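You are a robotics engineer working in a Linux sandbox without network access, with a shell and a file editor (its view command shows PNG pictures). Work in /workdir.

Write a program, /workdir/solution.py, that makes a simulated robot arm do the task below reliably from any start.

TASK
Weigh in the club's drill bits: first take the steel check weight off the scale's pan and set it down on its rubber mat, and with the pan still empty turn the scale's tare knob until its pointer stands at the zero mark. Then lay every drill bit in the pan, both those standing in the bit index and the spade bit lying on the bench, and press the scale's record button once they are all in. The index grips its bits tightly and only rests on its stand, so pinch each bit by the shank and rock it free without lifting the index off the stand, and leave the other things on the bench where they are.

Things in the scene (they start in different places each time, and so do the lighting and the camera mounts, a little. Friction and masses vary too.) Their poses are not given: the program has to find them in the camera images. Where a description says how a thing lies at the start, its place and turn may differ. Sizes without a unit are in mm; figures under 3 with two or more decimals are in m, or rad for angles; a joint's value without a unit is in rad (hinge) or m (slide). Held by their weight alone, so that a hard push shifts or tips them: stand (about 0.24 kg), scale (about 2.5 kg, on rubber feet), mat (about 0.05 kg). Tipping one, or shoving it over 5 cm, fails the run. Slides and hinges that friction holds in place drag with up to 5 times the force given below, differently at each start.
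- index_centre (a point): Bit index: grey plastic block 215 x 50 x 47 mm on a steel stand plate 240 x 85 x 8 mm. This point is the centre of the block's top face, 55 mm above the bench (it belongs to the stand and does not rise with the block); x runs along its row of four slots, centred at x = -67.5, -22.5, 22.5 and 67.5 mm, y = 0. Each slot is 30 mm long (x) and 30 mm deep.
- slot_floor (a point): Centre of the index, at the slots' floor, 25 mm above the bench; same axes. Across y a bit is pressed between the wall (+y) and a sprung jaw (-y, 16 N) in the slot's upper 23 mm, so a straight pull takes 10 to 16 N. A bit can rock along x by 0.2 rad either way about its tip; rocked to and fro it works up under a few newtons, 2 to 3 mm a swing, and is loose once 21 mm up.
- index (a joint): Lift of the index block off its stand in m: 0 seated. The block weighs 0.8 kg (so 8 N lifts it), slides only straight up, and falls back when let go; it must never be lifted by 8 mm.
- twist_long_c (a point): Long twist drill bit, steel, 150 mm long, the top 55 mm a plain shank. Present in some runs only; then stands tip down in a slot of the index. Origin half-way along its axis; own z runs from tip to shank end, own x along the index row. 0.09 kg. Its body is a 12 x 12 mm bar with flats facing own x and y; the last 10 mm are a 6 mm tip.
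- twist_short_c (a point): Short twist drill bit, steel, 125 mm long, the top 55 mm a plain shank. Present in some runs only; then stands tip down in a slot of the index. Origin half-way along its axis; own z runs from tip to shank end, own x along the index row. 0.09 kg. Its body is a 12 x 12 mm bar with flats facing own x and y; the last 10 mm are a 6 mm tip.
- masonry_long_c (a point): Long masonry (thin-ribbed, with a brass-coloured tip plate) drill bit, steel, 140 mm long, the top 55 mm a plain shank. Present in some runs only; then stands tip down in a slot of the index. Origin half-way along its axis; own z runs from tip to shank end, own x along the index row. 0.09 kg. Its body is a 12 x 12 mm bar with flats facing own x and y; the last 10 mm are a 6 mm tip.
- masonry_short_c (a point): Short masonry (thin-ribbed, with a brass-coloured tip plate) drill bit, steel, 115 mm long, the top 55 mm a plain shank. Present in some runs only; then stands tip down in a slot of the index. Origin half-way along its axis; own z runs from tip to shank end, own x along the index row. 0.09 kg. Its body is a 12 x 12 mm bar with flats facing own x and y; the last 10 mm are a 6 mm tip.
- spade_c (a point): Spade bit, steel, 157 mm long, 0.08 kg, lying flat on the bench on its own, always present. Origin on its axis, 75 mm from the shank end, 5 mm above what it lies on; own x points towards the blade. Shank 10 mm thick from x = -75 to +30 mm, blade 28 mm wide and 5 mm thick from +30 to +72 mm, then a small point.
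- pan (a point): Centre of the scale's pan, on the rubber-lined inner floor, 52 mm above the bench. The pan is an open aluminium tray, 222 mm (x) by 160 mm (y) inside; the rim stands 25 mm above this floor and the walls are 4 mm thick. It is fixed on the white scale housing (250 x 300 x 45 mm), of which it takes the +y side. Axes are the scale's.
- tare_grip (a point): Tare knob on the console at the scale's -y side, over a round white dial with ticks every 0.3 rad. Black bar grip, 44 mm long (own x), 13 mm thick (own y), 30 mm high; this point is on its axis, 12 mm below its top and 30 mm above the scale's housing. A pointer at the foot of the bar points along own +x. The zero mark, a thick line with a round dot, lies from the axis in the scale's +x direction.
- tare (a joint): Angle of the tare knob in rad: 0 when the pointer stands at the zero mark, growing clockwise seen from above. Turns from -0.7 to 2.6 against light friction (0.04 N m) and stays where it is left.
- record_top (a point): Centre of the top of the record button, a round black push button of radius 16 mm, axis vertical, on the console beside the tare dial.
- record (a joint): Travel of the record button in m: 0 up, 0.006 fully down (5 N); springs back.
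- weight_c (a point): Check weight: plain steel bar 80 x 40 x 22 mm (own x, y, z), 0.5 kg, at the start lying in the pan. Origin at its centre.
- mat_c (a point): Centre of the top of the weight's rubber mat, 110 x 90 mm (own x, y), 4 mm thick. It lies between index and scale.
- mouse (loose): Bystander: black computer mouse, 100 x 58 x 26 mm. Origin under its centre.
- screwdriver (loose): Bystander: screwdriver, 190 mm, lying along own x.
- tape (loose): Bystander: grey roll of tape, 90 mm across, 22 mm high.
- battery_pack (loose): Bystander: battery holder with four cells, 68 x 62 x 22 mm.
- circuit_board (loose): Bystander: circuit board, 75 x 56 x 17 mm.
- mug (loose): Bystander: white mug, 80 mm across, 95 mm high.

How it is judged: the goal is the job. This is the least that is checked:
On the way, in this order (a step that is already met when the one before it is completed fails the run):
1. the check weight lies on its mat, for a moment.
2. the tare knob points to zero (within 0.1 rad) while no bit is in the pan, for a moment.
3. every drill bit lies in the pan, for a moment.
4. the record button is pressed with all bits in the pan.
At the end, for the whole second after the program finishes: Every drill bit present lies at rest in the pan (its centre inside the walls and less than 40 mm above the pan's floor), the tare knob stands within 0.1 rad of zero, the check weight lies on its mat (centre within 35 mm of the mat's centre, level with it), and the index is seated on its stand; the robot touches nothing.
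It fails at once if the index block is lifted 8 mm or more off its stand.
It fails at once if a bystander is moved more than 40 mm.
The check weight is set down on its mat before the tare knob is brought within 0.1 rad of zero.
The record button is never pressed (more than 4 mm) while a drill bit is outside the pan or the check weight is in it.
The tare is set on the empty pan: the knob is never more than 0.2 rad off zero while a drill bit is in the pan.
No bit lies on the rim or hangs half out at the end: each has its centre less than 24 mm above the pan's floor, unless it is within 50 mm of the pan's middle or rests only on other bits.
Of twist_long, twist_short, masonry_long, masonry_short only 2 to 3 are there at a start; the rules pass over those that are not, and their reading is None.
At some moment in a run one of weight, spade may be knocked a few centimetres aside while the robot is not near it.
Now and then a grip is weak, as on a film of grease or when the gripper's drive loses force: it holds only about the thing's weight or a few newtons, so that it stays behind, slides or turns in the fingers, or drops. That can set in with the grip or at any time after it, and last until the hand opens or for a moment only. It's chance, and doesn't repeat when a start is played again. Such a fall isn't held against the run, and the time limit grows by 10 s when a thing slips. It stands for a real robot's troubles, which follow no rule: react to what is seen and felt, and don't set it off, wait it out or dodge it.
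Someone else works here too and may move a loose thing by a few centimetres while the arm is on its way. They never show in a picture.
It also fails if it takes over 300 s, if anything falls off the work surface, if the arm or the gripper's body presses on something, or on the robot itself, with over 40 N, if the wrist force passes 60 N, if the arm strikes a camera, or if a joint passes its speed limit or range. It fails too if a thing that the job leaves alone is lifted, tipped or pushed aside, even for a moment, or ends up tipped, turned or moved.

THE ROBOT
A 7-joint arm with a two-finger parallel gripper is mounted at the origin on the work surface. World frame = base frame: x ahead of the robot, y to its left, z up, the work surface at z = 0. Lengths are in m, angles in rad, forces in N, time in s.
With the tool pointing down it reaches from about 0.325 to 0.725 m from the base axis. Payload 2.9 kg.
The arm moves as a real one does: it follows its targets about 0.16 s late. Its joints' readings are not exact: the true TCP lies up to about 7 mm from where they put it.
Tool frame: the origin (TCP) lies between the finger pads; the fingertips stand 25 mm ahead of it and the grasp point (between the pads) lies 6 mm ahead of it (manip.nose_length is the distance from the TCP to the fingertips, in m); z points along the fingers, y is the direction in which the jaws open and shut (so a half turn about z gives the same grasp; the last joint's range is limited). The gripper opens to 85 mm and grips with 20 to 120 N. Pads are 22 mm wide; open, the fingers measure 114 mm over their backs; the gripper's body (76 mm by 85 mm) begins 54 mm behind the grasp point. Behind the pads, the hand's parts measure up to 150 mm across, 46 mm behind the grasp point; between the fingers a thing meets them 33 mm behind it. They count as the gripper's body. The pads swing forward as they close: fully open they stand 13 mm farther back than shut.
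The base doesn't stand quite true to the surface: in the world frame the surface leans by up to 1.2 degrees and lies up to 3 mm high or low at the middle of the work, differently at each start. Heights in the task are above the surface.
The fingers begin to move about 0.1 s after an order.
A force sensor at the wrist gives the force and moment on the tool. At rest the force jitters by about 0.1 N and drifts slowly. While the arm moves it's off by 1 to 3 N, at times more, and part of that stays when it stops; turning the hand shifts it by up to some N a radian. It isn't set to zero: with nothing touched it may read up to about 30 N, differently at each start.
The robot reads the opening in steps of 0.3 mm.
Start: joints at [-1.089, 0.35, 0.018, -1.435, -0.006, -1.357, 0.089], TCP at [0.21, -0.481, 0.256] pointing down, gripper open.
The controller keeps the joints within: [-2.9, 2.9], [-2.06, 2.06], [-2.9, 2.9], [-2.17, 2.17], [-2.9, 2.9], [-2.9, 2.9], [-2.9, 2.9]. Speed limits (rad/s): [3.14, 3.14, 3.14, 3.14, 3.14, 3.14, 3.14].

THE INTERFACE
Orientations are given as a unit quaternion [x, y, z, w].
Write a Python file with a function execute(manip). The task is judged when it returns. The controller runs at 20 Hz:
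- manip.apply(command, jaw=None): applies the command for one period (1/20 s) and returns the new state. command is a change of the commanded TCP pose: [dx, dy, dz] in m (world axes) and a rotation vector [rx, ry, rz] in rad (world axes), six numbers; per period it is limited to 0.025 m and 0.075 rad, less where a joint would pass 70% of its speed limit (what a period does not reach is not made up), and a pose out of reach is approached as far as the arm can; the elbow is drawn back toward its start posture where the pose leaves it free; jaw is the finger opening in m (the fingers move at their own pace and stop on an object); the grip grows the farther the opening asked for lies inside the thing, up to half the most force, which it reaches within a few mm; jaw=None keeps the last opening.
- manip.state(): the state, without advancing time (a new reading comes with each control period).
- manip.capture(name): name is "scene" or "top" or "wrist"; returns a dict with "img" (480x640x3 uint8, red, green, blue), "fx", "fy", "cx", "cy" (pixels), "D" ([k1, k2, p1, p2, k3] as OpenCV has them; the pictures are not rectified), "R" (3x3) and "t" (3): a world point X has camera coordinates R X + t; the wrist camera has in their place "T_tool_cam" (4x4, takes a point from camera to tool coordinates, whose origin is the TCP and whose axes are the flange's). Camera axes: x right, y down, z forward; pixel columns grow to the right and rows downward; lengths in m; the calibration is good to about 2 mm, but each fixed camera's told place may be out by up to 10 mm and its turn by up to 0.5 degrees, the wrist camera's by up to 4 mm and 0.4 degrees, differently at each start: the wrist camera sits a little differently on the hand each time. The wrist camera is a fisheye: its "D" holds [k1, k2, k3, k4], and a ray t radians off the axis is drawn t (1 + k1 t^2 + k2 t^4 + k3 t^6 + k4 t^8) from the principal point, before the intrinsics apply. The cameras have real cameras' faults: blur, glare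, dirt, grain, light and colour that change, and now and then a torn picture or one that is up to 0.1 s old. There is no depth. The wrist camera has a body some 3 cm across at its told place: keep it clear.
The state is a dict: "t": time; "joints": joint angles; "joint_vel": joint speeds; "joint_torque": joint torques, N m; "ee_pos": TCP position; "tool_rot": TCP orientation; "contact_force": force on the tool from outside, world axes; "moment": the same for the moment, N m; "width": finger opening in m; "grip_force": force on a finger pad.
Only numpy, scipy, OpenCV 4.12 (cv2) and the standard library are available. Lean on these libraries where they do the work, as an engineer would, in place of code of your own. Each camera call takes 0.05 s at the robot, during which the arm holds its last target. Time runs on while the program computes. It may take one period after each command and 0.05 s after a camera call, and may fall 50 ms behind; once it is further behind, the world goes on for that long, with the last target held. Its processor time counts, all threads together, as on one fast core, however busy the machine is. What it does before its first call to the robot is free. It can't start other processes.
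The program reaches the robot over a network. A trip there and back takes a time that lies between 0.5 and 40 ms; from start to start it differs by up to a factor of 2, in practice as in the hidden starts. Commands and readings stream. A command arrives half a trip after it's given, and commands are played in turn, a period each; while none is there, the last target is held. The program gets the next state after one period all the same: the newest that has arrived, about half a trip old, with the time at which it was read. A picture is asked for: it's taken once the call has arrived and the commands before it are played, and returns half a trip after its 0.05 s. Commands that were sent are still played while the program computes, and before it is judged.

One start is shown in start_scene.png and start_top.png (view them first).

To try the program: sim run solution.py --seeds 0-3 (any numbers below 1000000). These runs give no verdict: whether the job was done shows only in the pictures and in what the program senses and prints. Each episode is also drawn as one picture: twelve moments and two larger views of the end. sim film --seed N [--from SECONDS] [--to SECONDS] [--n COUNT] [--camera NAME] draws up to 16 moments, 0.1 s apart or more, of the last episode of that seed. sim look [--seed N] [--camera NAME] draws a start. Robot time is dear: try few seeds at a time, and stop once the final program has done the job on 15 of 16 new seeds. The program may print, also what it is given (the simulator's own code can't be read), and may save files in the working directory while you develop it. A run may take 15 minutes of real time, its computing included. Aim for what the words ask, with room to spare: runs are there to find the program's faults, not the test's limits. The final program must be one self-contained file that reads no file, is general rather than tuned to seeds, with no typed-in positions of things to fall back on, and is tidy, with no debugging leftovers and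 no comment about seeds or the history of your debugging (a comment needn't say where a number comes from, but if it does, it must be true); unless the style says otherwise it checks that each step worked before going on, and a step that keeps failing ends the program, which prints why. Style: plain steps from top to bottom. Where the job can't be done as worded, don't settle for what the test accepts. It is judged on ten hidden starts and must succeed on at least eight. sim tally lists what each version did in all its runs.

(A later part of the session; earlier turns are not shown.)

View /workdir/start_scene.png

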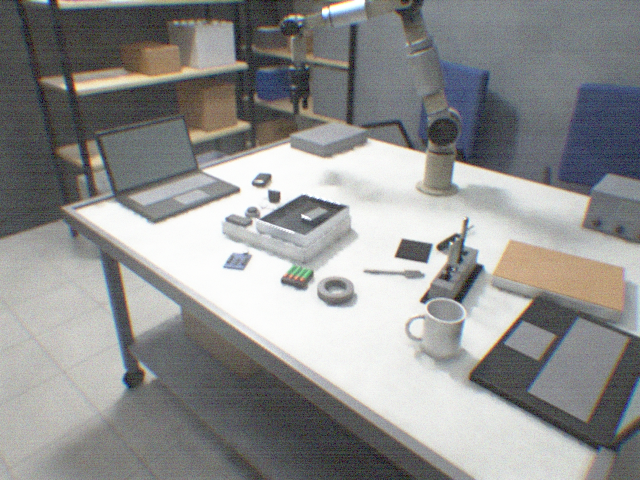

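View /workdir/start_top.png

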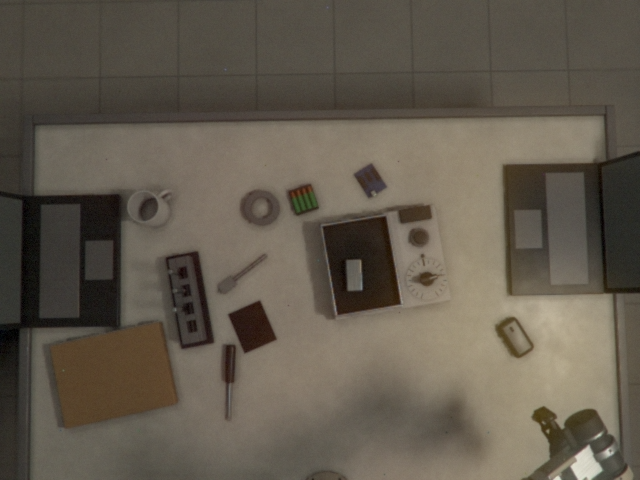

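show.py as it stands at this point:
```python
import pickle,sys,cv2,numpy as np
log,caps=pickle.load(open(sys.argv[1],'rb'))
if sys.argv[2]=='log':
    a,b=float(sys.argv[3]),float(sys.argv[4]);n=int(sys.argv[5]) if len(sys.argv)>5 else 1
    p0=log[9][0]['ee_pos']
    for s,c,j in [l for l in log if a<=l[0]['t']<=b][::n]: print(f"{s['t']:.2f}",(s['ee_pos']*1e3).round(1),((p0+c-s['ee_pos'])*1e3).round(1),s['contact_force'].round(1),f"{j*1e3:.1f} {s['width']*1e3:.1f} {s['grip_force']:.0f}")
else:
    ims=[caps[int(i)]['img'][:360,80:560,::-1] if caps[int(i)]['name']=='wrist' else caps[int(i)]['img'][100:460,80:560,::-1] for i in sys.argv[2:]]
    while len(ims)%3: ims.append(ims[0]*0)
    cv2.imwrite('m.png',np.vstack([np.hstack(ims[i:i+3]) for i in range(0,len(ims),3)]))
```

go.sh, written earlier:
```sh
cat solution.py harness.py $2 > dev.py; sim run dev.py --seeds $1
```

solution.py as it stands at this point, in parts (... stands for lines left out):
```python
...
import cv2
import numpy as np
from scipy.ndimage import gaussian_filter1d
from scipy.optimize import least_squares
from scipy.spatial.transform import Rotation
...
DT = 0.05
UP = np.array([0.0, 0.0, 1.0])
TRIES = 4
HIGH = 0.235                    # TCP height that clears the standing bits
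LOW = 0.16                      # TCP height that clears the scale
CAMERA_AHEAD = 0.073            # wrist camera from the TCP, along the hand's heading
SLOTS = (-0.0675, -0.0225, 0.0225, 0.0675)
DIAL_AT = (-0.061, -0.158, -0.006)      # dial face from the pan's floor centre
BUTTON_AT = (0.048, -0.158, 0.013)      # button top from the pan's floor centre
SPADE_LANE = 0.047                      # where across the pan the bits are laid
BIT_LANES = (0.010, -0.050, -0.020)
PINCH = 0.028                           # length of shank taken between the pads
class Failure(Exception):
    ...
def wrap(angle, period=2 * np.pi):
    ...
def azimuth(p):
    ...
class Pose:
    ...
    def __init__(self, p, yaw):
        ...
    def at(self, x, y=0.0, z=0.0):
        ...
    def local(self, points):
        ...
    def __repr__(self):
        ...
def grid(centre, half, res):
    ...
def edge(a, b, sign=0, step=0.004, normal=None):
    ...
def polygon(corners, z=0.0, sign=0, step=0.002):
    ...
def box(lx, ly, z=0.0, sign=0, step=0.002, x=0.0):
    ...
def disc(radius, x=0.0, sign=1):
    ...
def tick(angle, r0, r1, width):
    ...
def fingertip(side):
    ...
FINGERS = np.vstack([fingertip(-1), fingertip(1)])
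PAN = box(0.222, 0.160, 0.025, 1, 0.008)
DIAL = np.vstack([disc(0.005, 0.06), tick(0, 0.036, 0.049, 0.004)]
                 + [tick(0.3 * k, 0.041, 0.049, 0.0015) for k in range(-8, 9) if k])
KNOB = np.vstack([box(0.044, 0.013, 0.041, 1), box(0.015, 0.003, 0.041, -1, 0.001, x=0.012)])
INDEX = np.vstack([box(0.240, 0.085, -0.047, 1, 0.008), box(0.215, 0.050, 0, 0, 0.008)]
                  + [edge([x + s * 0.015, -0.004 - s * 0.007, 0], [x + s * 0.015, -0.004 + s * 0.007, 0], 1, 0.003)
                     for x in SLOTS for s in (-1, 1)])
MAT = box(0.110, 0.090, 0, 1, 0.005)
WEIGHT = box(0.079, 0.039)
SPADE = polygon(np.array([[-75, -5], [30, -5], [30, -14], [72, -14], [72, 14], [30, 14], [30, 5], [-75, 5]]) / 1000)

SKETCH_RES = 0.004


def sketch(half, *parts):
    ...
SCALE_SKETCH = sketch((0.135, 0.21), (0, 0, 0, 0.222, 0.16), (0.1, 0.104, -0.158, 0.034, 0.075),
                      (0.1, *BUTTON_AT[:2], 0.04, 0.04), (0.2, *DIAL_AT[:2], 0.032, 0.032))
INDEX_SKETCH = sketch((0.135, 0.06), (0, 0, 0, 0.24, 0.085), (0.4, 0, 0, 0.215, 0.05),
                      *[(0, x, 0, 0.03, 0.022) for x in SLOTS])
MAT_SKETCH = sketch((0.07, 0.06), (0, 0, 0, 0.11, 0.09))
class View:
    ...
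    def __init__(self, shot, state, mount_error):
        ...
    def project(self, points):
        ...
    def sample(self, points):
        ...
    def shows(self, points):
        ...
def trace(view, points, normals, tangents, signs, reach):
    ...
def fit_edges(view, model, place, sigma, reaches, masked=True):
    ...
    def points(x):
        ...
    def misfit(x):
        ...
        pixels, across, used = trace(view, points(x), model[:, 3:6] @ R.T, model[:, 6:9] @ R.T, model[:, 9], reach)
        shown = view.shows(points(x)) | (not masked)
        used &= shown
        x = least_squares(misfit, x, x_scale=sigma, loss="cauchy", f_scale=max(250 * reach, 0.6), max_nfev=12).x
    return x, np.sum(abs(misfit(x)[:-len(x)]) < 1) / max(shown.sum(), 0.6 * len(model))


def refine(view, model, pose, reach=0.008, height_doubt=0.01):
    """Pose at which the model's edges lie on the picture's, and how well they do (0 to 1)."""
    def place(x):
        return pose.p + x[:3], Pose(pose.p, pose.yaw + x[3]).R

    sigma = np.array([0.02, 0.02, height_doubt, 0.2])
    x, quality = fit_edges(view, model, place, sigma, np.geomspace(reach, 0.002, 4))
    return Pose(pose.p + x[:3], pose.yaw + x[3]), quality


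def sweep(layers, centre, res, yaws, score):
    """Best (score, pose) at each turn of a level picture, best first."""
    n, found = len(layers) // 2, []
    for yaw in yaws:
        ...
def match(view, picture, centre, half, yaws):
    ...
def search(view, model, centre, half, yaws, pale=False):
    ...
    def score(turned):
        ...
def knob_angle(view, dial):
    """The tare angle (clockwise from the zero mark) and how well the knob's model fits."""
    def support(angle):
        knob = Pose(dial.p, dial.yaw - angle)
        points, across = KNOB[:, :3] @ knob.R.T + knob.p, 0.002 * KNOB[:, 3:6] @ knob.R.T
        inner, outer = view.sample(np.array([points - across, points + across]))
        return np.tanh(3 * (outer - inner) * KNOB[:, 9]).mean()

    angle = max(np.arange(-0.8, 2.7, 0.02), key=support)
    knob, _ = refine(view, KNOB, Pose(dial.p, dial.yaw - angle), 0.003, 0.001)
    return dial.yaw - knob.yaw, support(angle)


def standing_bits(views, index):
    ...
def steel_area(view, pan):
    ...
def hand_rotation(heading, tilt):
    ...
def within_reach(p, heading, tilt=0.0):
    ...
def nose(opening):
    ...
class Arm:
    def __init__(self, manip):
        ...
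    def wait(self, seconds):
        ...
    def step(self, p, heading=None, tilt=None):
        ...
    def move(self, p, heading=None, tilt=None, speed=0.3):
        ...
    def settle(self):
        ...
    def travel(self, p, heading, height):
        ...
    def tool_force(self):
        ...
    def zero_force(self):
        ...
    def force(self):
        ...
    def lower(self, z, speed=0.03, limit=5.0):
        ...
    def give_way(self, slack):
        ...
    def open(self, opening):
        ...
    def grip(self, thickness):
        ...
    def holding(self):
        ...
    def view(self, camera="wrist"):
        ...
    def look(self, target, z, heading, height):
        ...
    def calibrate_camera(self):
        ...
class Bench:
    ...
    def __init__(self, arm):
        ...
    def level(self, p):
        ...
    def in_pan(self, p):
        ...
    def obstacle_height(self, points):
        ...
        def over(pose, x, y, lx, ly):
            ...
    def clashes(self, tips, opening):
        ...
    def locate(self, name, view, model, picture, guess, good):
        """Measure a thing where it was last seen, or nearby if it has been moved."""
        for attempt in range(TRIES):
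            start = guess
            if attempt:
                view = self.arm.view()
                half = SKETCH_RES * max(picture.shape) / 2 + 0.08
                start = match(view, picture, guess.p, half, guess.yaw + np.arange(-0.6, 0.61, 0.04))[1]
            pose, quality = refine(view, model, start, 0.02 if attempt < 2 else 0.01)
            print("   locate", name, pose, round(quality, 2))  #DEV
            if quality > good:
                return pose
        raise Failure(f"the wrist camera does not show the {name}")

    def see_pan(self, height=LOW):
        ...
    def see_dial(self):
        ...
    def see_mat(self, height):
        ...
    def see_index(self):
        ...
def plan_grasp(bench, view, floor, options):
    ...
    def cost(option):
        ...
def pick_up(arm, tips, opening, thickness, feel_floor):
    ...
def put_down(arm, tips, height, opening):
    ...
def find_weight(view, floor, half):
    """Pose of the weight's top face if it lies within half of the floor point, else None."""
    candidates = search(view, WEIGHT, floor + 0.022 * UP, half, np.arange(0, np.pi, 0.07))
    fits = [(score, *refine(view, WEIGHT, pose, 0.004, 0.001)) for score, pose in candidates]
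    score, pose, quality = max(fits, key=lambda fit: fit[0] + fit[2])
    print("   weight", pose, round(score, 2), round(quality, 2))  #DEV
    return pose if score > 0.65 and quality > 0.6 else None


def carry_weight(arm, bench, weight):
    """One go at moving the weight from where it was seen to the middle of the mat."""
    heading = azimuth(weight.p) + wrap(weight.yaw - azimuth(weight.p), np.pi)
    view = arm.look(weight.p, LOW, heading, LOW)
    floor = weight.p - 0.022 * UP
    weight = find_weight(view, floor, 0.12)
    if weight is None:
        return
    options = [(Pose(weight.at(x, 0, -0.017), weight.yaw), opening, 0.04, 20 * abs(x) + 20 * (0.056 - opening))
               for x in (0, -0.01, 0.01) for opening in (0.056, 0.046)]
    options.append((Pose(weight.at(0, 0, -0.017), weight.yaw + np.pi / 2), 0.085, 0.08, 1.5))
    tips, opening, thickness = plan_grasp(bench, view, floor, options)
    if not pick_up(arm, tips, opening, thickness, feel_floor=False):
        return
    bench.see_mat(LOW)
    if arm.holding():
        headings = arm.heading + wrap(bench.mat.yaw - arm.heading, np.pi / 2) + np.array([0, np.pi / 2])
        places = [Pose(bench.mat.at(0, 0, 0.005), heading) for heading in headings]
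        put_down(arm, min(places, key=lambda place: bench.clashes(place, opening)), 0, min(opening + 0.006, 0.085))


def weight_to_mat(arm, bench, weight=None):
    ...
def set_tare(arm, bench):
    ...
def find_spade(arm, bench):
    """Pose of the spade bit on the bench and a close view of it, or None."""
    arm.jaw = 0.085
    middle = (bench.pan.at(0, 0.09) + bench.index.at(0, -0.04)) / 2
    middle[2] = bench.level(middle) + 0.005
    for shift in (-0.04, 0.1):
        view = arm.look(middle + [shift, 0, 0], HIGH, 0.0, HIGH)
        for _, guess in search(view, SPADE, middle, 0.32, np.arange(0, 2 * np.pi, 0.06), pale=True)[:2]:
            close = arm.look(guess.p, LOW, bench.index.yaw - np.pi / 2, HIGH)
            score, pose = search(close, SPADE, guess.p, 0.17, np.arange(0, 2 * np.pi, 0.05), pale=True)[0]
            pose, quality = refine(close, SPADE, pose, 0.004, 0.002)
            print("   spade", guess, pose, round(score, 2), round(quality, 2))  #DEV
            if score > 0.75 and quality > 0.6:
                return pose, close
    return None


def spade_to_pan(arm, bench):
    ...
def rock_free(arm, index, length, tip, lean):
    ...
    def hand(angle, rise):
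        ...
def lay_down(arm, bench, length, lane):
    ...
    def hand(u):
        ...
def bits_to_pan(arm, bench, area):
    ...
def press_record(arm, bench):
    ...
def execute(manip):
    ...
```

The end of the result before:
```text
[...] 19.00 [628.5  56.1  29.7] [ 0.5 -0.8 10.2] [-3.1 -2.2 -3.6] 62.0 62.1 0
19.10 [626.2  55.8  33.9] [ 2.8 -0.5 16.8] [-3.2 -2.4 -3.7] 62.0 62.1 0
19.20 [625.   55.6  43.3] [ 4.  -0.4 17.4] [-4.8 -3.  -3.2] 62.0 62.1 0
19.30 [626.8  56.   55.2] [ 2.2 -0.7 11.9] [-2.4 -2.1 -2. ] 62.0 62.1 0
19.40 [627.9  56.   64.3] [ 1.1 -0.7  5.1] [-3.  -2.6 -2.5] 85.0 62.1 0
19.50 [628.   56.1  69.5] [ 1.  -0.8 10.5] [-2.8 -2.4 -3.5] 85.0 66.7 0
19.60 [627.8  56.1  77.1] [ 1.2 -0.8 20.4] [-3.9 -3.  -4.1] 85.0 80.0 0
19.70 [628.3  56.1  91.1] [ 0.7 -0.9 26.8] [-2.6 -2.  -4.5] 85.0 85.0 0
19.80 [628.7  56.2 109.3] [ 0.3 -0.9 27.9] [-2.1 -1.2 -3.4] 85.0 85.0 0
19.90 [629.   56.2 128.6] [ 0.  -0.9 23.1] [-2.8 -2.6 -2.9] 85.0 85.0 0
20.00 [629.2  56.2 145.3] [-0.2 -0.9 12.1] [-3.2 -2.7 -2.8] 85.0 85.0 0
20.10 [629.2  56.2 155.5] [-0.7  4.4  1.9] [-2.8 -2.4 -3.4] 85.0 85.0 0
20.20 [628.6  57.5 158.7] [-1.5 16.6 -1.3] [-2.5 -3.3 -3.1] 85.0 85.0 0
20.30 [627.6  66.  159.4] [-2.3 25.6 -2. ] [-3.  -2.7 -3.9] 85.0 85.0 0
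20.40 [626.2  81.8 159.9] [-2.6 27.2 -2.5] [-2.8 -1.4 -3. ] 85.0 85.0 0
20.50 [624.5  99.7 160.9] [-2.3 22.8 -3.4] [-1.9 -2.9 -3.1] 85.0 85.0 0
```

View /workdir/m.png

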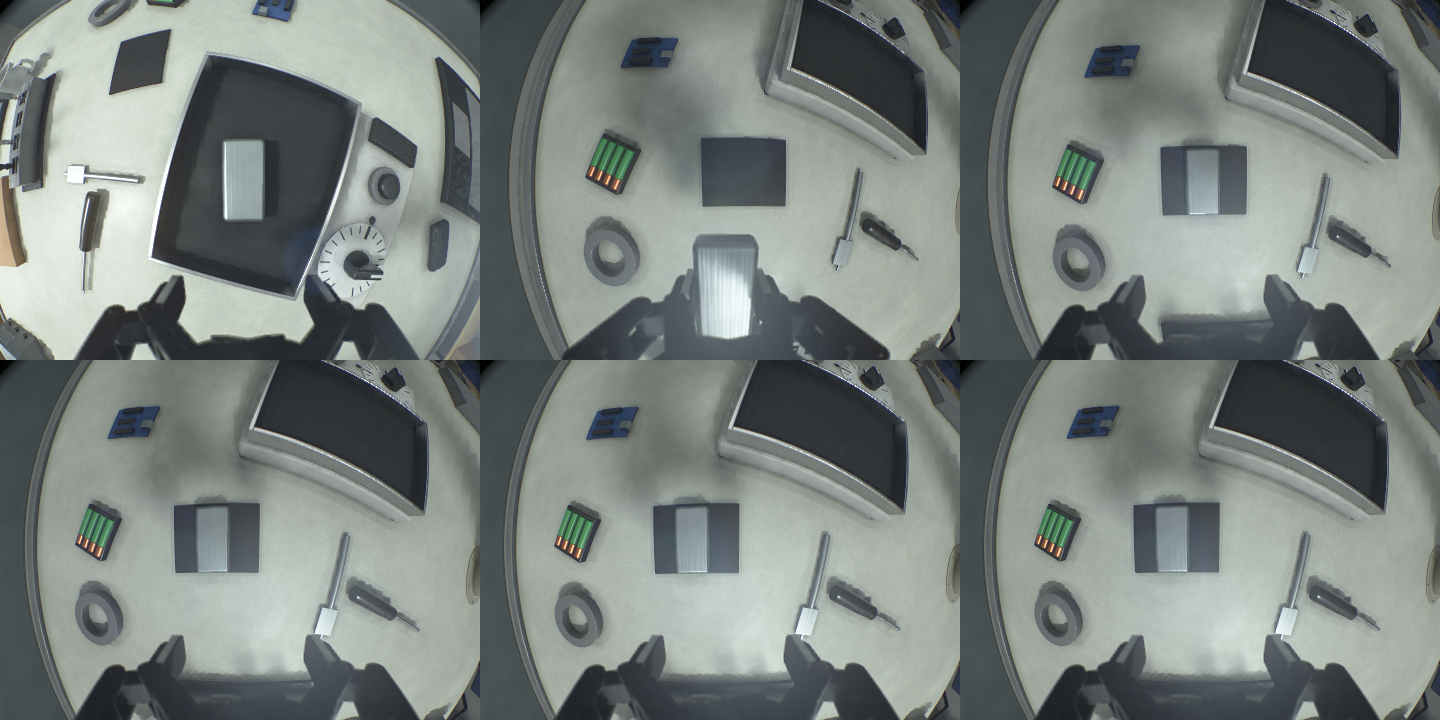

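```bash
cd /workdir; python3 - <<'E'
s=open('solution.py').read()
def rep(a,b):
    global s
    assert s.count(a)==1,(a,s.count(a)); s=s.replace(a,b)
rep('''def refine(view, model, pose, reach=0.008, height_doubt=0.01):
    """Pose at which the model's edges lie on the picture's, and how well they do (0 to 1)."""
    def place(x):
        return pose.p + x[:3], Pose(pose.p, pose.yaw + x[3]).R

    sigma = np.array([0.02, 0.02, height_doubt, 0.2])
    x, quality = fit_edges(view, model, place, sigma, np.geomspace(reach, 0.002, 4))
    return Pose(pose.p + x[:3], pose.yaw + x[3]), quality
''','''def refine(view, model, pose, reach, free_height=False):
    """Pose at which the model's edges lie on the picture's, and how well they do (0 to 1)."""
    def place(x):
        return pose.p + x[:3] * [1, 1, free_height], Pose(pose.p, pose.yaw + x[3]).R

    x, quality = fit_edges(view, model, place, np.array([0.02, 0.02, 0.01, 0.2]), np.geomspace(reach, 0.002, 4))
    return Pose(place(x)[0], pose.yaw + x[3]), quality
''')
rep("0.003, 0.001)\n","0.003)\n")
rep("0.02 if attempt < 2 else 0.01)","0.02 if attempt < 2 else 0.01, free_height=True)")
rep("pose, 0.004, 0.002)","pose, 0.004)")
rep('''    fits = [(score, *refine(view, WEIGHT, pose, 0.004, 0.001)) for score, pose in candidates]
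''','''    rubber = np.percentile(view.sample(grid(floor, half, 0.004)), 4)
    fits = [(score, *refine(view, WEIGHT, pose, 0.004)) for score, pose in candidates
            if np.median(view.sample(grid(pose.p, 0.012, 0.002))) > rubber + 0.25]
    if not fits:
        return None
''')
rep('''        headings = arm.heading + wrap(bench.mat.yaw - arm.heading, np.pi / 2) + np.array([0, np.pi / 2])
        places = [Pose(bench.mat.at(0, 0, 0.005), heading) for heading in headings]
''','''        lengthwise = wrap(bench.mat.yaw + tips.yaw - weight.yaw, np.pi)
        headings = (lengthwise, wrap(lengthwise + np.pi, np.pi) - np.pi / 2)
        places = [Pose(bench.mat.at(0, 0, 0.005), heading) for heading in headings]
''')
rep("wrap(lengthwise + np.pi, np.pi) - np.pi / 2","lengthwise - np.pi / 2 if lengthwise > -0.7 else lengthwise + np.pi / 2")
rep("WEIGHT = box(0.079, 0.039)","WEIGHT = box(0.078, 0.038)")
open('solution.py','w').write(s)
E
sh go.sh 9
```

```text
seed 9: ran (196.92 s, 1.49 s of it while the program computed)
  peaks (forces smoothed over 0.04 s; joint_speed as a share of its limit): {'wrist_N': 31.44, 'joint_speed': 0.5}; upsets: ['mat was moved 22 mm at 6.4 s', 'spade knocked at 43.2 s']
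  printed:
       0.7 c0    mount [ 0.001  -0.0011  0.0004] 0.8235294117647058
       0.8 c1    coarse 0.8533374071121216 0.6730425953865051 0.9755458235740662 (0.4827, -0.1190, 0.0520) turned -0.150 (0.5592, 0.3103, 0.0550) turned 0.100 (0.6526, 0.0690, 0.0040) turned 0.080
       3.6 c2    locate pan (0.4794, -0.1258, 0.0600) turned -0.148 1.0
       3.6 c2    weight (0.4726, -0.1145, 0.0820) turned 0.140 1.28 0.5
       7.0 c3    locate mat (0.6277, 0.0572, 0.0063) turned 0.118 1.0
       9.4 c4    locate pan (0.4789, -0.1252, 0.0599) turned -0.149 1.0
       9.5 c4    weight (0.4720, -0.1140, 0.0819) turned 0.135 1.31 0.65
      10.7 c5    weight (0.4700, -0.1136, 0.0819) turned 0.136 1.32 0.73
      13.9 c5    pick False 0.0
      15.3 c5    grip 0.03857 60.456077456474304 [ 2.2 -1.3  8.7]
      19.1 c6    locate mat (0.6282, 0.0560, 0.0065) turned 0.117 1.0
      25.7 c6    put True 0.0030412228577043066 0.03857
      29.9 c7    locate mat (0.6268, 0.0550, 0.0053) turned 0.115 1.0
      30.0 c7    weight (0.6288, 0.0509, 0.0273) turned 0.129 0.77 0.88
      30.0 c7 the check weight is on its mat 29.875
      32.2 c8    locate pan (0.4795, -0.1247, 0.0598) turned -0.148 1.0
      33.6 c9    dial (0.3952, -0.2728, 0.0538) turned -0.148 1.0 1.373250086026842 0.6091638750633486
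      39.3 c9    grip 0.0116 58.39986205101013 [-0.8 -1.1 -9.4]
      44.9 c10    dial (0.3944, -0.2724, 0.0538) turned -0.150 1.0 -0.0025861130132096566 0.5158327830541467
      44.9 c10 the tare is at zero 44.7917
      51.6 c12    spade (0.4337, 0.1344, 0.0084) turned 1.800 (0.4290, 0.1329, 0.0084) turned 1.778 0.82 0.89
      60.4 c12    pick True -0.0008581260307806218
      61.8 c12    grip 0.00812 58.57633173465729 [ 0.6 -0.4 -0.6]
      66.3 c13    locate pan (0.4789, -0.1250, 0.0598) turned -0.151 1.0
      71.5 c13    put True -0.0032635591601256897 0.00812
      74.1 c14    locate pan (0.4781, -0.1265, 0.0597) turned -0.154 1.0
      74.1 c14    area 22.35
      74.1 c14 the spade bit is in the pan 74.0167
      79.6 c17    locate index (0.5531, 0.3143, 0.0582) turned 0.112 0.76
      79.6 c17    slot -0.0675 [22.4476  0.096  -0.0695  0.    ]
      79.6 c17    slot -0.0225 [ 2.83745e+01  1.13000e-01 -2.35000e-02  0.00000e+00]
      79.6 c17    slot 0.0225 [0]
      79.6 c17    slot 0.0675 [15.4787  0.088   0.0675  0.    ]
      83.9 c17    grip 0.01073 60.24998724460602 [-0.5  2.   4.8]
      93.7 c17    rocked 9.75 0.028431219400676454 40 0.01073
      98.5 c18    locate pan (0.4786, -0.1248, 0.0598) turned -0.149 0.99
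     104.5 c18    laid 0 [-5.7  1.   7. ] 0.01073 60.33012270927429
     107.0 c19    locate pan (0.4786, -0.1250, 0.0597) turned -0.151 1.0
     107.0 c19    area 27.75
     112.5 c22    locate index (0.5450, 0.3129, 0.0589) turned 0.112 0.8
     112.5 c22    slot -0.0675 [22.7116  0.096  -0.0695  0.    ]
     112.5 c22    slot -0.0225 [0]
     112.5 c22    slot 0.0225 [0]
     112.5 c22    slot 0.0675 [15.5613  0.088   0.0675  0.    ]
     117.1 c22    grip 0.01073 60.1870733499527 [-1.   1.4  4.6]
     126.9 c22    rocked 9.75 0.028206800873037962 39 0.01073
     131.6 c23    locate pan (0.4785, -0.1248, 0.0594) turned -0.151 0.99
     137.6 c23    laid 0 [-5.6  0.7  7.8] 0.01073 58.997336626052856
     140.0 c24    locate pan (0.4784, -0.1255, 0.0598) turned -0.151 1.0
     140.0 c24    area 34.89
     145.5 c27    locate index (0.5374, 0.3111, 0.0597) turned 0.104 0.82
     145.5 c27    slot -0.0675 [0]
     145.5 c27    slot -0.0225 [0]
     145.5 c27    slot 0.0225 [0]
     145.6 c27    slot 0.0675 [15.2116  0.088   0.0675  0.    ]
     151.9 c27    grip 0.01073 59.71140682697296 [-0.2  1.7  5. ]
     161.0 c27    rocked 9.1 0.030029022616049308 50 0.01073
     165.8 c28    locate pan (0.4785, -0.1250, 0.0595) turned -0.151 0.99
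     172.9 c28    laid 0 [-4.7  1.5  6.5] 0.01044 58.37381601333618
     175.3 c29    locate pan (0.4783, -0.1260, 0.0598) turned -0.152 1.0
     175.3 c29    area 45.19
     180.8 c32    locate index (0.5319, 0.3092, 0.0592) turned 0.108 0.81
     180.8 c32    slot -0.0675 [0]
     180.8 c32    slot -0.0225 [0]
     180.9 c32    slot 0.0225 [0]
     180.9 c32    slot 0.0675 [0]
     180.9 c32 the index is empty and its bits are in the pan 180.775
     184.0 c33    locate pan (0.4784, -0.1247, 0.0594) turned -0.152 1.0
     185.4 c34    dial (0.3948, -0.2722, 0.0534) turned -0.151 1.0 0.0038791616518492056 0.5116622961693561
     190.2 c34    press True -0.004700549468666153
     191.2 c34 the weight is recorded 191.1667
     195.1 c35    locate mat (0.6278, 0.0569, 0.0064) turned 0.118 1.0
     195.2 c35    weight (0.6274, 0.0530, 0.0284) turned 0.135 0.78 0.71
    d/r_297762.pkl
seed 9 drawn, picture: /workdir/pics/film_10_9.png
1 run
```

View /workdir/pics/film_10_9.png

```bash
cd /workdir; python3 show.py d/r_297762.pkl 7 10 12 14 18 19 24 29 17; cat > plot.py <<'E'
import pickle,sys,cv2,numpy as np
from scipy.spatial.transform import Rotation as Rot
log,caps=pickle.load(open(sys.argv[1],'rb'))
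cols=[]
for a,b in zip(sys.argv[2::2],sys.argv[3::2]):
    a,b=float(a),float(b);L=[l for l in log if a<=l[0]['t']<=b];t=np.array([l[0]['t'] for l in L])
    P=np.array([l[0]['ee_pos'] for l in L])*1e3;C=(np.array([l[1] for l in L])+log[9][0]['ee_pos'])*1e3
    F=np.array([l[0]['contact_force'] for l in L]);M=np.array([l[0]['moment'] for l in L]);W=np.array([[l[0]['width']*1e3,l[0]['grip_force'],l[2]*1e3] for l in L])
    rows=[]
    for name,Y in (('pos',P-P[0]),('force',F-F[0]),('moment',M-M[0]),('w,grip,jaw',W)):
        im=np.full((260,1700*2//(len(sys.argv)-2),3),255,'u1');lo,hi=Y.min(),Y.max()+1e-6;w=im.shape[1]
        for g in np.linspace(lo,hi,6):
            y=int(250-240*(g-lo)/(hi-lo));cv2.line(im,(0,y),(w,y),(220,)*3);cv2.putText(im,f'{g:.1f}',(0,y),0,.4,(0,0,0))
        for g in np.arange(np.ceil(a),b): x=int((g-a)/(b-a)*w);cv2.line(im,(x,0),(x,260),(220,)*3);cv2.putText(im,f'{g:.0f}',(x,258),0,.35,(0,0,0))
        for k,c in enumerate([(0,0,255),(0,160,0),(255,0,0)]): cv2.polylines(im,[np.c_[(t-a)/(b-a)*w,250-240*(Y[:,k]-lo)/(hi-lo)].astype(int)],False,c,1,cv2.LINE_AA)
        cv2.putText(im,name,(50,15),0,.5,(0,0,0));rows.append(im)
    cols.append(np.vstack(rows))
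cv2.imwrite('p.png',np.hstack(cols))
E
python3 plot.py d/r_297762.pkl 82.5 95.5 100.5 105.5 187.5 191
```

View /workdir/m.png

View /workdir/p.png

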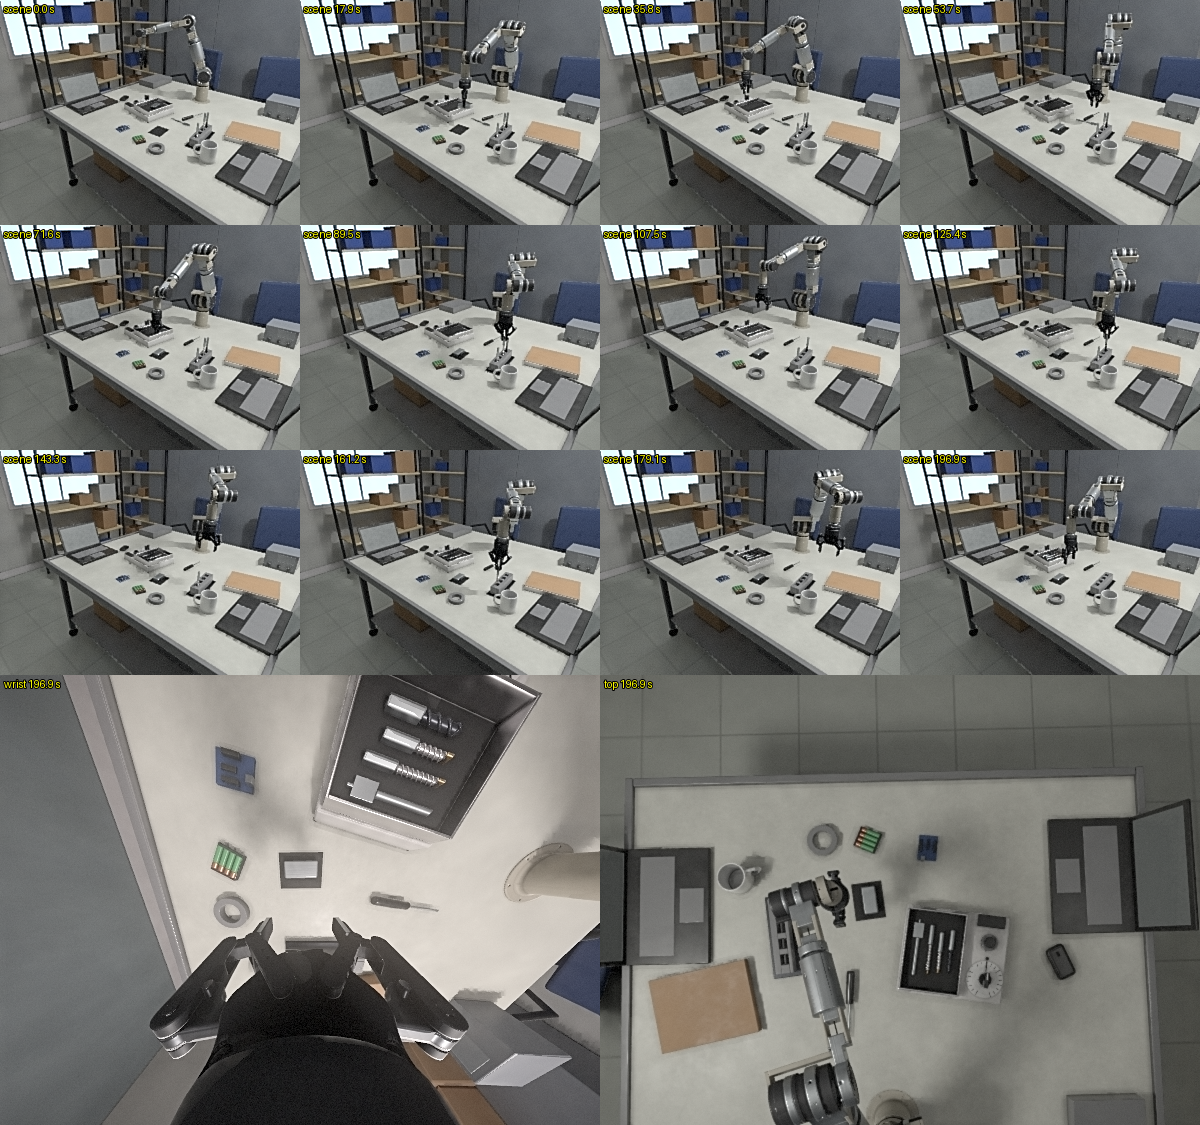

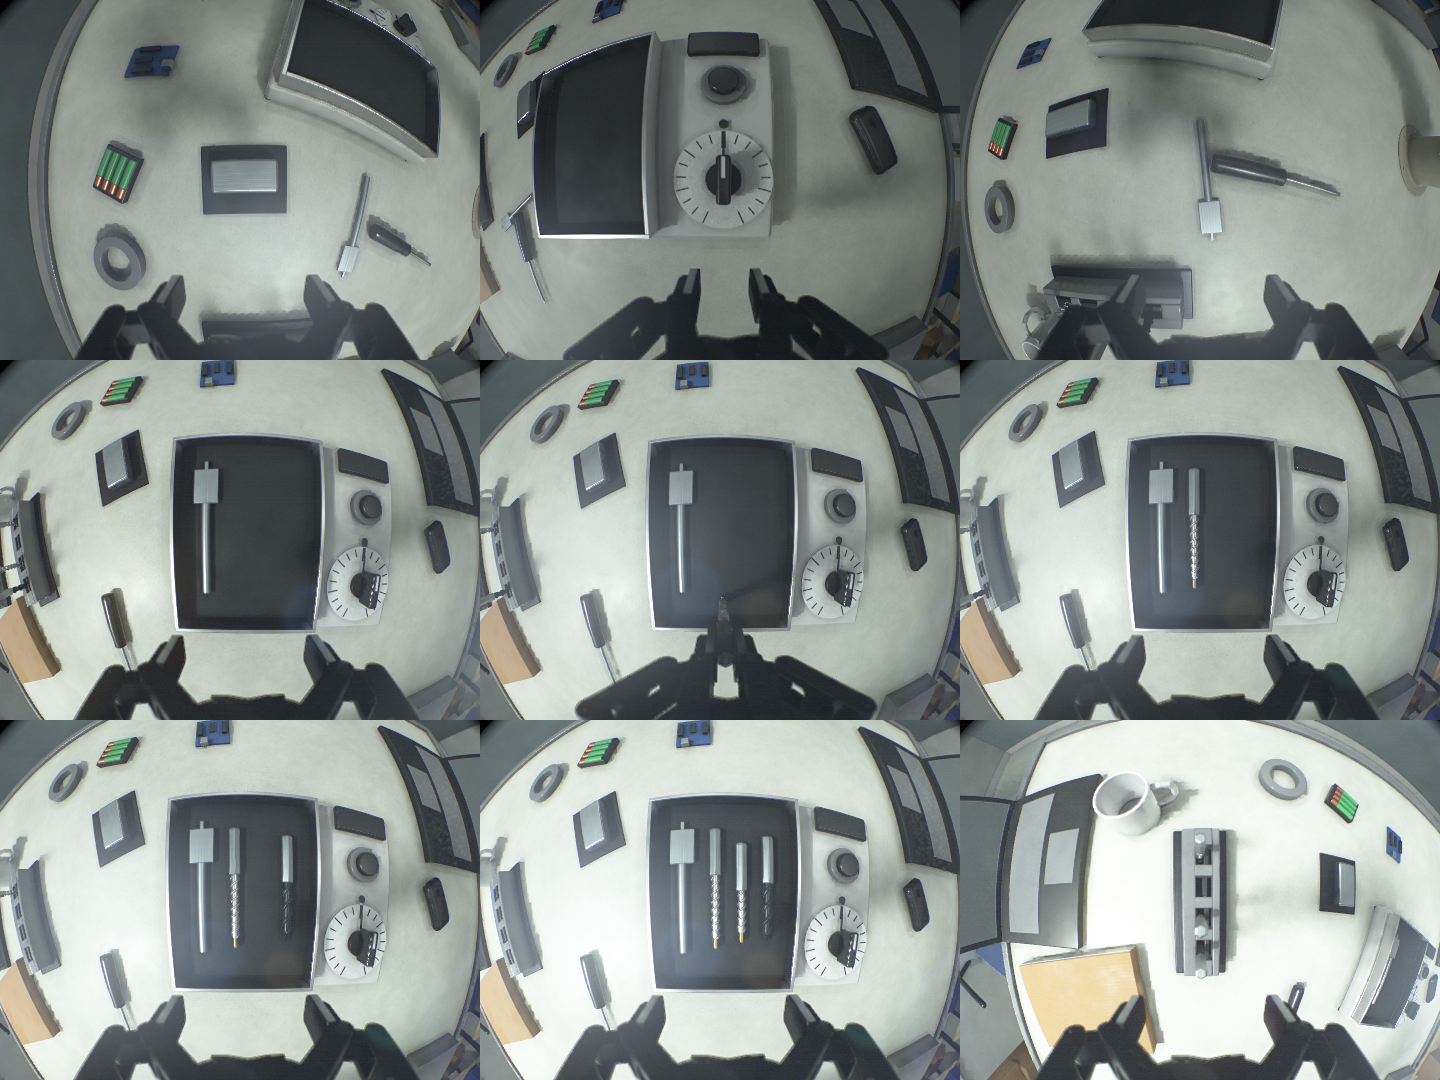

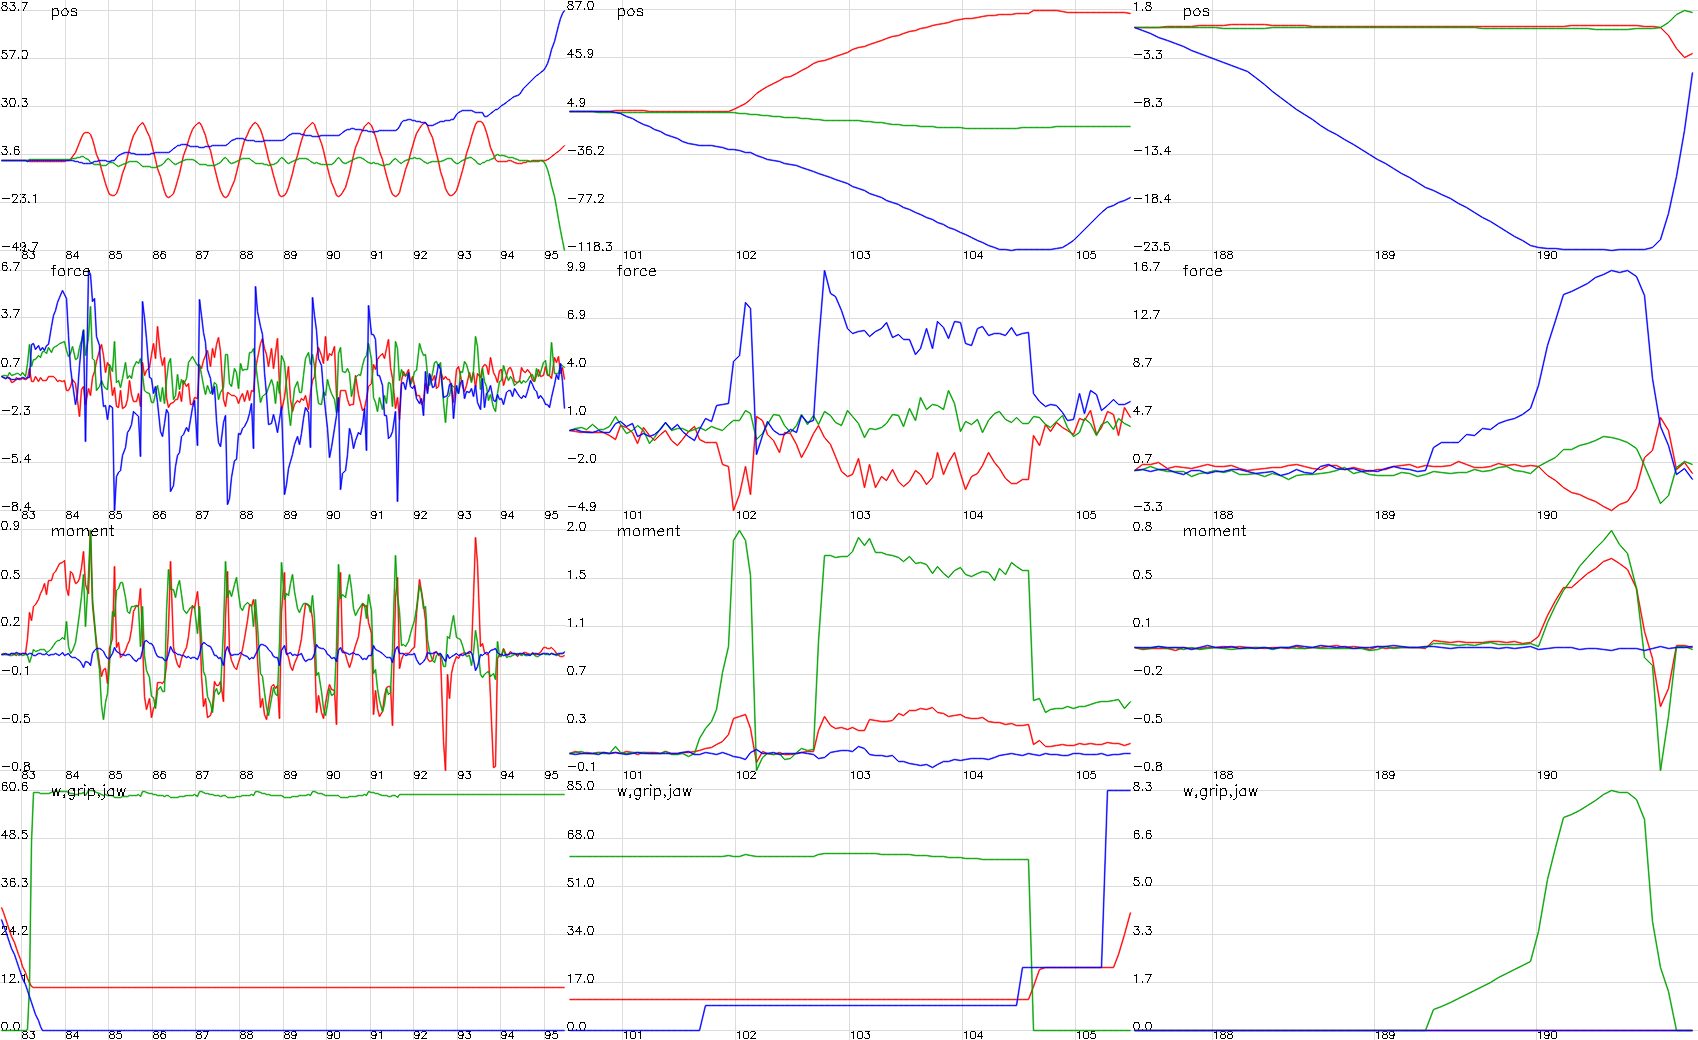

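```bash
cd /workdir; sed -i 's/WEIGHT = box(0.078, 0.038)/WEIGHT = box(0.077, 0.037)/; s/score > 0.65 and quality > 0.6 else None/score > 0.65 and quality > 0.35 else None/' solution.py
cat > f_rock.py <<'E'
import sys as _s
def _fault(s,jaw):
    if _s._getframe(3).f_code.co_name=='rock_free' and len(s.log)%13==0: s.capture('wrist')
    return jaw
E
sh go.sh 10-11 f_rock.py | cut -c1-170
```

```text
seed 10: stopped at 192.97 s: the program stopped with an error, or used up its computing time (192.97 s, 2.21 s of it while the program computed)
  peaks (forces smoothed over 0.04 s; joint_speed as a share of its limit): {'wrist_N': 51.16, 'joint_speed': 0.49}; upsets: ['weight knocked at 23.9 s']
  printed:
    Traceback (most recent call last):
      File "/workdir/dev.py", line 892, in execute
        _pk.dump((r.log,r.caps),open(name,'wb'))
        ~~~~~~~~^^^^^^^^^^^^^^^^^^^^^^^^^^^^^^^^
    OSError: [Errno 27] File too large
       0.7 c0    mount [ 0.0032  0.0031 -0.002 ] 0.8823529411764706
       0.9 c1    coarse 0.8406562209129333 0.7688941359519958 0.9713979959487915 (0.5740, -0.1679, 0.0520) turned 0.100 (0.5303, 0.2821, 0.0550) turned 0.150 (0.7071, 0.0
       3.5 c2    locate pan (0.5839, -0.1708, 0.0587) turned 0.087 1.0
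       3.6 c2    weight (0.5871, -0.1856, 0.0807) turned 2.827 1.2 0.98
       4.8 c3    weight (0.5872, -0.1863, 0.0807) turned 2.825 1.18 0.93
       8.1 c3    pick False 0.0
       9.4 c3    grip 0.03857 60.66788077354431 [1.3 0.9 6.9]
      12.8 c4    locate mat (0.7134, 0.0248, 0.0089) turned -0.089 1.0
      18.9 c4    put True 0.0018293904045356899 0.03857
      22.7 c5    locate mat (0.7129, 0.0247, 0.0081) turned -0.088 1.0
      22.8 c5    weight (0.7145, 0.0252, 0.0301) turned 3.057 0.73 0.98
      22.8 c5 the check weight is on its mat 22.6
      25.2 c6    locate pan (0.5833, -0.1723, 0.0585) turned 0.085 1.0
      26.6 c7    dial (0.5357, -0.3344, 0.0525) turned 0.086 1.0 1.989720140274096 0.5365633415984297
      33.5 c7    grip 0.0116 58.369826674461365 [ -0.2   0.2 -14.7]
      40.0 c8    dial (0.5407, -0.3368, 0.0525) turned 0.108 1.0 0.010815399008574908 0.5729572674279091
      40.0 c8 the tare is at zero 39.9417
      46.9 c10    spade (0.4842, 0.0839, 0.0079) turned 1.740 (0.4837, 0.0829, 0.0079) turned 1.691 0.99 0.71
      54.4 c10    pick True 0.0036041839974887135
      55.9 c10    grip 0.00812 58.57069730758667 [-0.5 -0.2 -0.8]
      59.9 c11    locate pan (0.5851, -0.1744, 0.0578) turned 0.108 0.99
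      64.3 c11    put True -0.0005922889643512341 0.00812
      66.9 c12    locate pan (0.5848, -0.1743, 0.0585) turned 0.106 1.0
      66.9 c12    area 41.55
      66.9 c12 the spade bit is in the pan 66.825
      72.5 c15    locate index (0.5340, 0.2870, 0.0645) turned 0.189 0.72
      72.5 c15    slot -0.0675 [0]
      72.5 c15    slot -0.0225 [ 3.81971e+01  1.26000e-01 -2.25000e-02  0.00000e+00]
      72.5 c15    slot 0.0225 [0]
      72.6 c15    slot 0.0675 [19.1341  0.108   0.0675  0.    ]
      77.2 c15    grip 0.01073 60.07650017738342 [-0.4  0.4  5. ]
      88.6 c31    rocked 10.4 0.02962855267382144 51 0.01073
      93.7 c34    locate pan (0.5854, -0.1728, 0.0586) turned 0.109 0.99
     102.2 c34    laid 0.08330417728067757 [ 0.6 -0.7 10. ] 0.01073 71.31647229194641
     103.8 c35    locate pan (0.5854, -0.1723, 0.0584) turned 0.109 0.99
     103.8 c35    area 81.24
     109.5 c38    locate index (0.5230, 0.2850, 0.0648) turned 0.194 0.73
     109.5 c38    slot -0.0675 [0]
     109.5 c38    slot -0.0225 [0]
     109.5 c38    slot 0.0225 [0]
     109.5 c38    slot 0.0675 [21.9732  0.099   0.0675  0.    ]
     115.5 c38    grip 0.01073 59.5846688747406 [-0.3 -1.5  2. ]
     126.2 c53    rocked 9.75 0.028307826873756246 38 0.01073
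     131.2 c55    locate pan (0.5850, -0.1738, 0.0582) turned 0.109 0.99
     138.7 c55    laid 0 [2.4 0.8 8.1] 0.01073 58.49820613861084
     140.9 c56    locate pan (0.5853, -0.1726, 0.0587) turned 0.109 0.99
     140.9 c56    area 95.64
     146.5 c59    locate index (0.5141, 0.2820, 0.0655) turned 0.193 0.78
     146.5 c59    slot -0.0675 [0]
     146.5 c59    slot -0.0225 [0]
     146.5 c59    slot 0.0225 [0]
     146.6 c59    slot 0.0675 [0]
     146.6 c59 the index is empty and its bits are in the pan 146.4667
     149.9 c60    locate pan (0.5852, -0.1730, 0.0582) turned 0.109 0.99
     151.3 c61    dial (0.5416, -0.3358, 0.0522) turned 0.110 1.0 0.021898193609879726 0.5561393080510353
     158.0 c61    press True -0.0062664264664713185
     159.0 c61 the weight is recorded 159.0
     162.9 c62    locate mat (0.7130, 0.0251, 0.0084) turned -0.088 0.9
     163.0 c62    weight (0.7655, 0.0160, 0.0304) turned 3.031 0.6 0.69
     165.4 c63    locate pan (0.5858, -0.1707, 0.0585) turned 0.107 0.99
     165.5 c63    weight (0.5047, -0.1208, 0.0805) turned 0.285 0.51 0.51
     169.0 c64    locate mat (0.7130, 0.0255, 0.0081) turned -0.088 0.9
     169.1 c64    weight (0.7652, 0.0156, 0.0301) turned 3.003 0.6 0.66
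     171.5 c65    locate pan (0.5857, -0.1707, 0.0584) turned 0.112 0.99
     171.6 c65    weight (0.5052, -0.1210, 0.0804) turned 0.290 0.6 0.48
     175.1 c66    locate mat (0.7131, 0.0254, 0.0084) turned -0.087 0.9
     175.1 c66    weight (0.7654, 0.0154, 0.0304) turned 3.002 0.61 0.7
     177.5 c67    locate pan (0.5859, -0.1700, 0.0583) turned 0.105 0.99
     177.7 c67    weight (0.5677, -0.1081, 0.0803) turned 0.096 0.63 0.72
     181.1 c68    locate mat (0.7131, 0.0253, 0.0085) turned -0.087 0.9
     181.2 c68    weight (0.7655, 0.0152, 0.0305) turned 3.002 0.6 0.68
     183.6 c69    locate pan (0.5858, -0.1707, 0.0583) turned 0.112 0.99
     183.7 c69    weight (0.5050, -0.1211, 0.0803) turned 0.272 0.68 0.45
     185.0 c70    weight (0.5053, -0.1188, 0.0803) turned 0.115 0.75 0.7
     187.0 c70    pick True 0.02554959021985967
     190.1 c71    locate mat (0.7134, 0.0249, 0.0086) turned -0.088 0.9
     190.1 c71    weight (0.7663, 0.0136, 0.0306) turned 3.041 0.61 0.8
     192.6 c72    locate pan (0.5846, -0.1740, 0.0585) turned 0.107 0.99
     192.7 c72    weight (0.5675, -0.1155, 0.0805) turned 0.098 0.67 0.42
     192.7 c72 stopped: the check weight could not be set on its mat
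    d/r_163533.pkl
seed 11: ran (163.67 s, 1.37 s of it while the program computed)
  peaks (forces smoothed over 0.04 s; joint_speed as a share of its limit): {'wrist_N': 40.29, 'joint_speed': 0.49}; upsets: ['spade knocked at 25.6 s']
  printed:
       0.7 c0    mount [ 0.0041 -0.0006 -0.0012] 0.9411764705882353
       0.9 c1    coarse 0.7823448777198792 0.8445307612419128 0.968482494354248 (0.5073, -0.2239, 0.0520) turned -0.150 (0.5882, 0.2193, 0.0550) turned 0.150 (0.6564, 0.0
       3.2 c2    locate pan (0.5236, -0.2237, 0.0552) turned -0.162 0.98
       3.3 c2    weight (0.4729, -0.2339, 0.0772) turned 0.413 1.08 0.98
       4.7 c3    weight (0.4720, -0.2333, 0.0772) turned 0.424 1.04 0.94
       8.6 c3    pick False 0.0
       9.9 c3    grip 0.03857 60.69234073162079 [-1.2  1.4  7.2]
      14.1 c4    locate mat (0.6762, 0.0558, 0.0038) turned 0.139 1.0
      20.0 c4    put True 0.004358220106354883 0.03857
      24.1 c5    locate mat (0.6750, 0.0567, 0.0030) turned 0.141 1.0
      24.2 c5    weight (0.6737, 0.0544, 0.0250) turned 0.175 0.67 0.96
      24.2 c5 the check weight is on its mat 24.075
      26.9 c6    locate pan (0.5233, -0.2239, 0.0548) turned -0.162 0.98
      28.3 c7    dial (0.4379, -0.3689, 0.0488) turned -0.161 1.0 1.3476625076936257 0.45649293342645836
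      33.6 c7    grip 0.0116 58.337411284446716 [ -2.   -0.3 -10.9]
      39.1 c8    dial (0.4359, -0.3699, 0.0488) turned -0.161 1.0 0.006753203879725861 0.5960302327971262
      39.1 c8 the tare is at zero 39.025
      45.8 c10    spade (0.6115, 0.0747, 0.0063) turned 1.620 (0.6085, 0.0757, 0.0063) turned 1.631 0.92 0.79
      54.4 c10    pick True 0.0027666463356766195
      55.9 c10    grip 0.00928 14.67089518904686 [-0.1  0.2 -0.9]
      60.2 c11    locate pan (0.5221, -0.2231, 0.0545) turned -0.159 0.96
      65.3 c11    put True -0.001098756802521722 0.00957
      67.9 c12    locate pan (0.5221, -0.2236, 0.0547) turned -0.159 0.98
      67.9 c12    area 24.08
      67.9 c12 the spade bit is in the pan 67.8167
      73.4 c15    locate index (0.6057, 0.2283, 0.0575) turned 0.146 0.87
      73.4 c15    slot -0.0675 [25.5102  0.112  -0.0685  0.    ]
      73.4 c15    slot -0.0225 [0]
      73.5 c15    slot 0.0225 [ 3.46252e+01  1.24000e-01  2.45000e-02 -3.00000e-02]
      73.5 c15    slot 0.0675 [0]
      79.8 c15    grip 0.01073 59.48071360588074 [-0.2  0.5  1.8]
      90.6 c30    rocked 9.75 0.03005896697140952 58 0.01073
      95.7 c33    locate pan (0.5224, -0.2231, 0.0548) turned -0.158 0.96
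     103.4 c33    laid 0.07682477027289465 [-0.5  0.2 10.1] 0.01073 71.29350185394287
     105.0 c34    locate pan (0.5223, -0.2231, 0.0550) turned -0.157 0.98
     105.0 c34    area 33.66
     110.6 c37    locate index (0.6064, 0.2274, 0.0576) turned 0.137 0.86
     110.6 c37    slot -0.0675 [26.0463  0.109  -0.0695  0.    ]
     110.6 c37    slot -0.0225 [0]
     110.6 c37    slot 0.0225 [0]
     110.6 c37    slot 0.0675 [0]
     114.7 c37    grip 0.01073 60.05719721317291 [0.4 1.3 4.6]
     124.8 c51    rocked 9.1 0.02953666811498515 51 0.01073
     129.5 c53    locate pan (0.5223, -0.2231, 0.0546) turned -0.157 0.95
     138.0 c53    laid 0.03964377670346777 [-3.9  1.7 10.2] 0.01073 67.11023926734924
     139.8 c54    locate pan (0.5221, -0.2236, 0.0548) turned -0.158 0.97
     139.8 c54    area 50.53
     145.4 c57    locate index (0.6013, 0.2258, 0.0569) turned 0.157 0.86
     145.4 c57    slot -0.0675 [ 0.0916  0.04   -0.0675  0.    ]
     145.4 c57    slot -0.0225 [0]
     145.4 c57    slot 0.0225 [0]
     145.4 c57    slot 0.0675 [0]
     145.4 c57 the index is empty and its bits are in the pan 145.3
     148.6 c58    locate pan (0.5221, -0.2233, 0.0545) turned -0.156 0.98
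     150.0 c59    dial (0.4374, -0.3686, 0.0485) turned -0.159 1.0 0.008709351813344562 0.597751147969965
     156.4 c59    press True -0.0026859137925170987
     157.3 c59 the weight is recorded 157.3417
     161.8 c60    locate mat (0.6752, 0.0582, 0.0034) turned 0.145 1.0
     161.9 c60    weight (0.6745, 0.0560, 0.0254) turned 0.111 0.67 0.91
    d/r_346857.pkl
seed 10 drawn, picture: /workdir/pics/film_12_10.png
seed 11 drawn, picture: /workdir/pics/film_12_11.png
2 run
```

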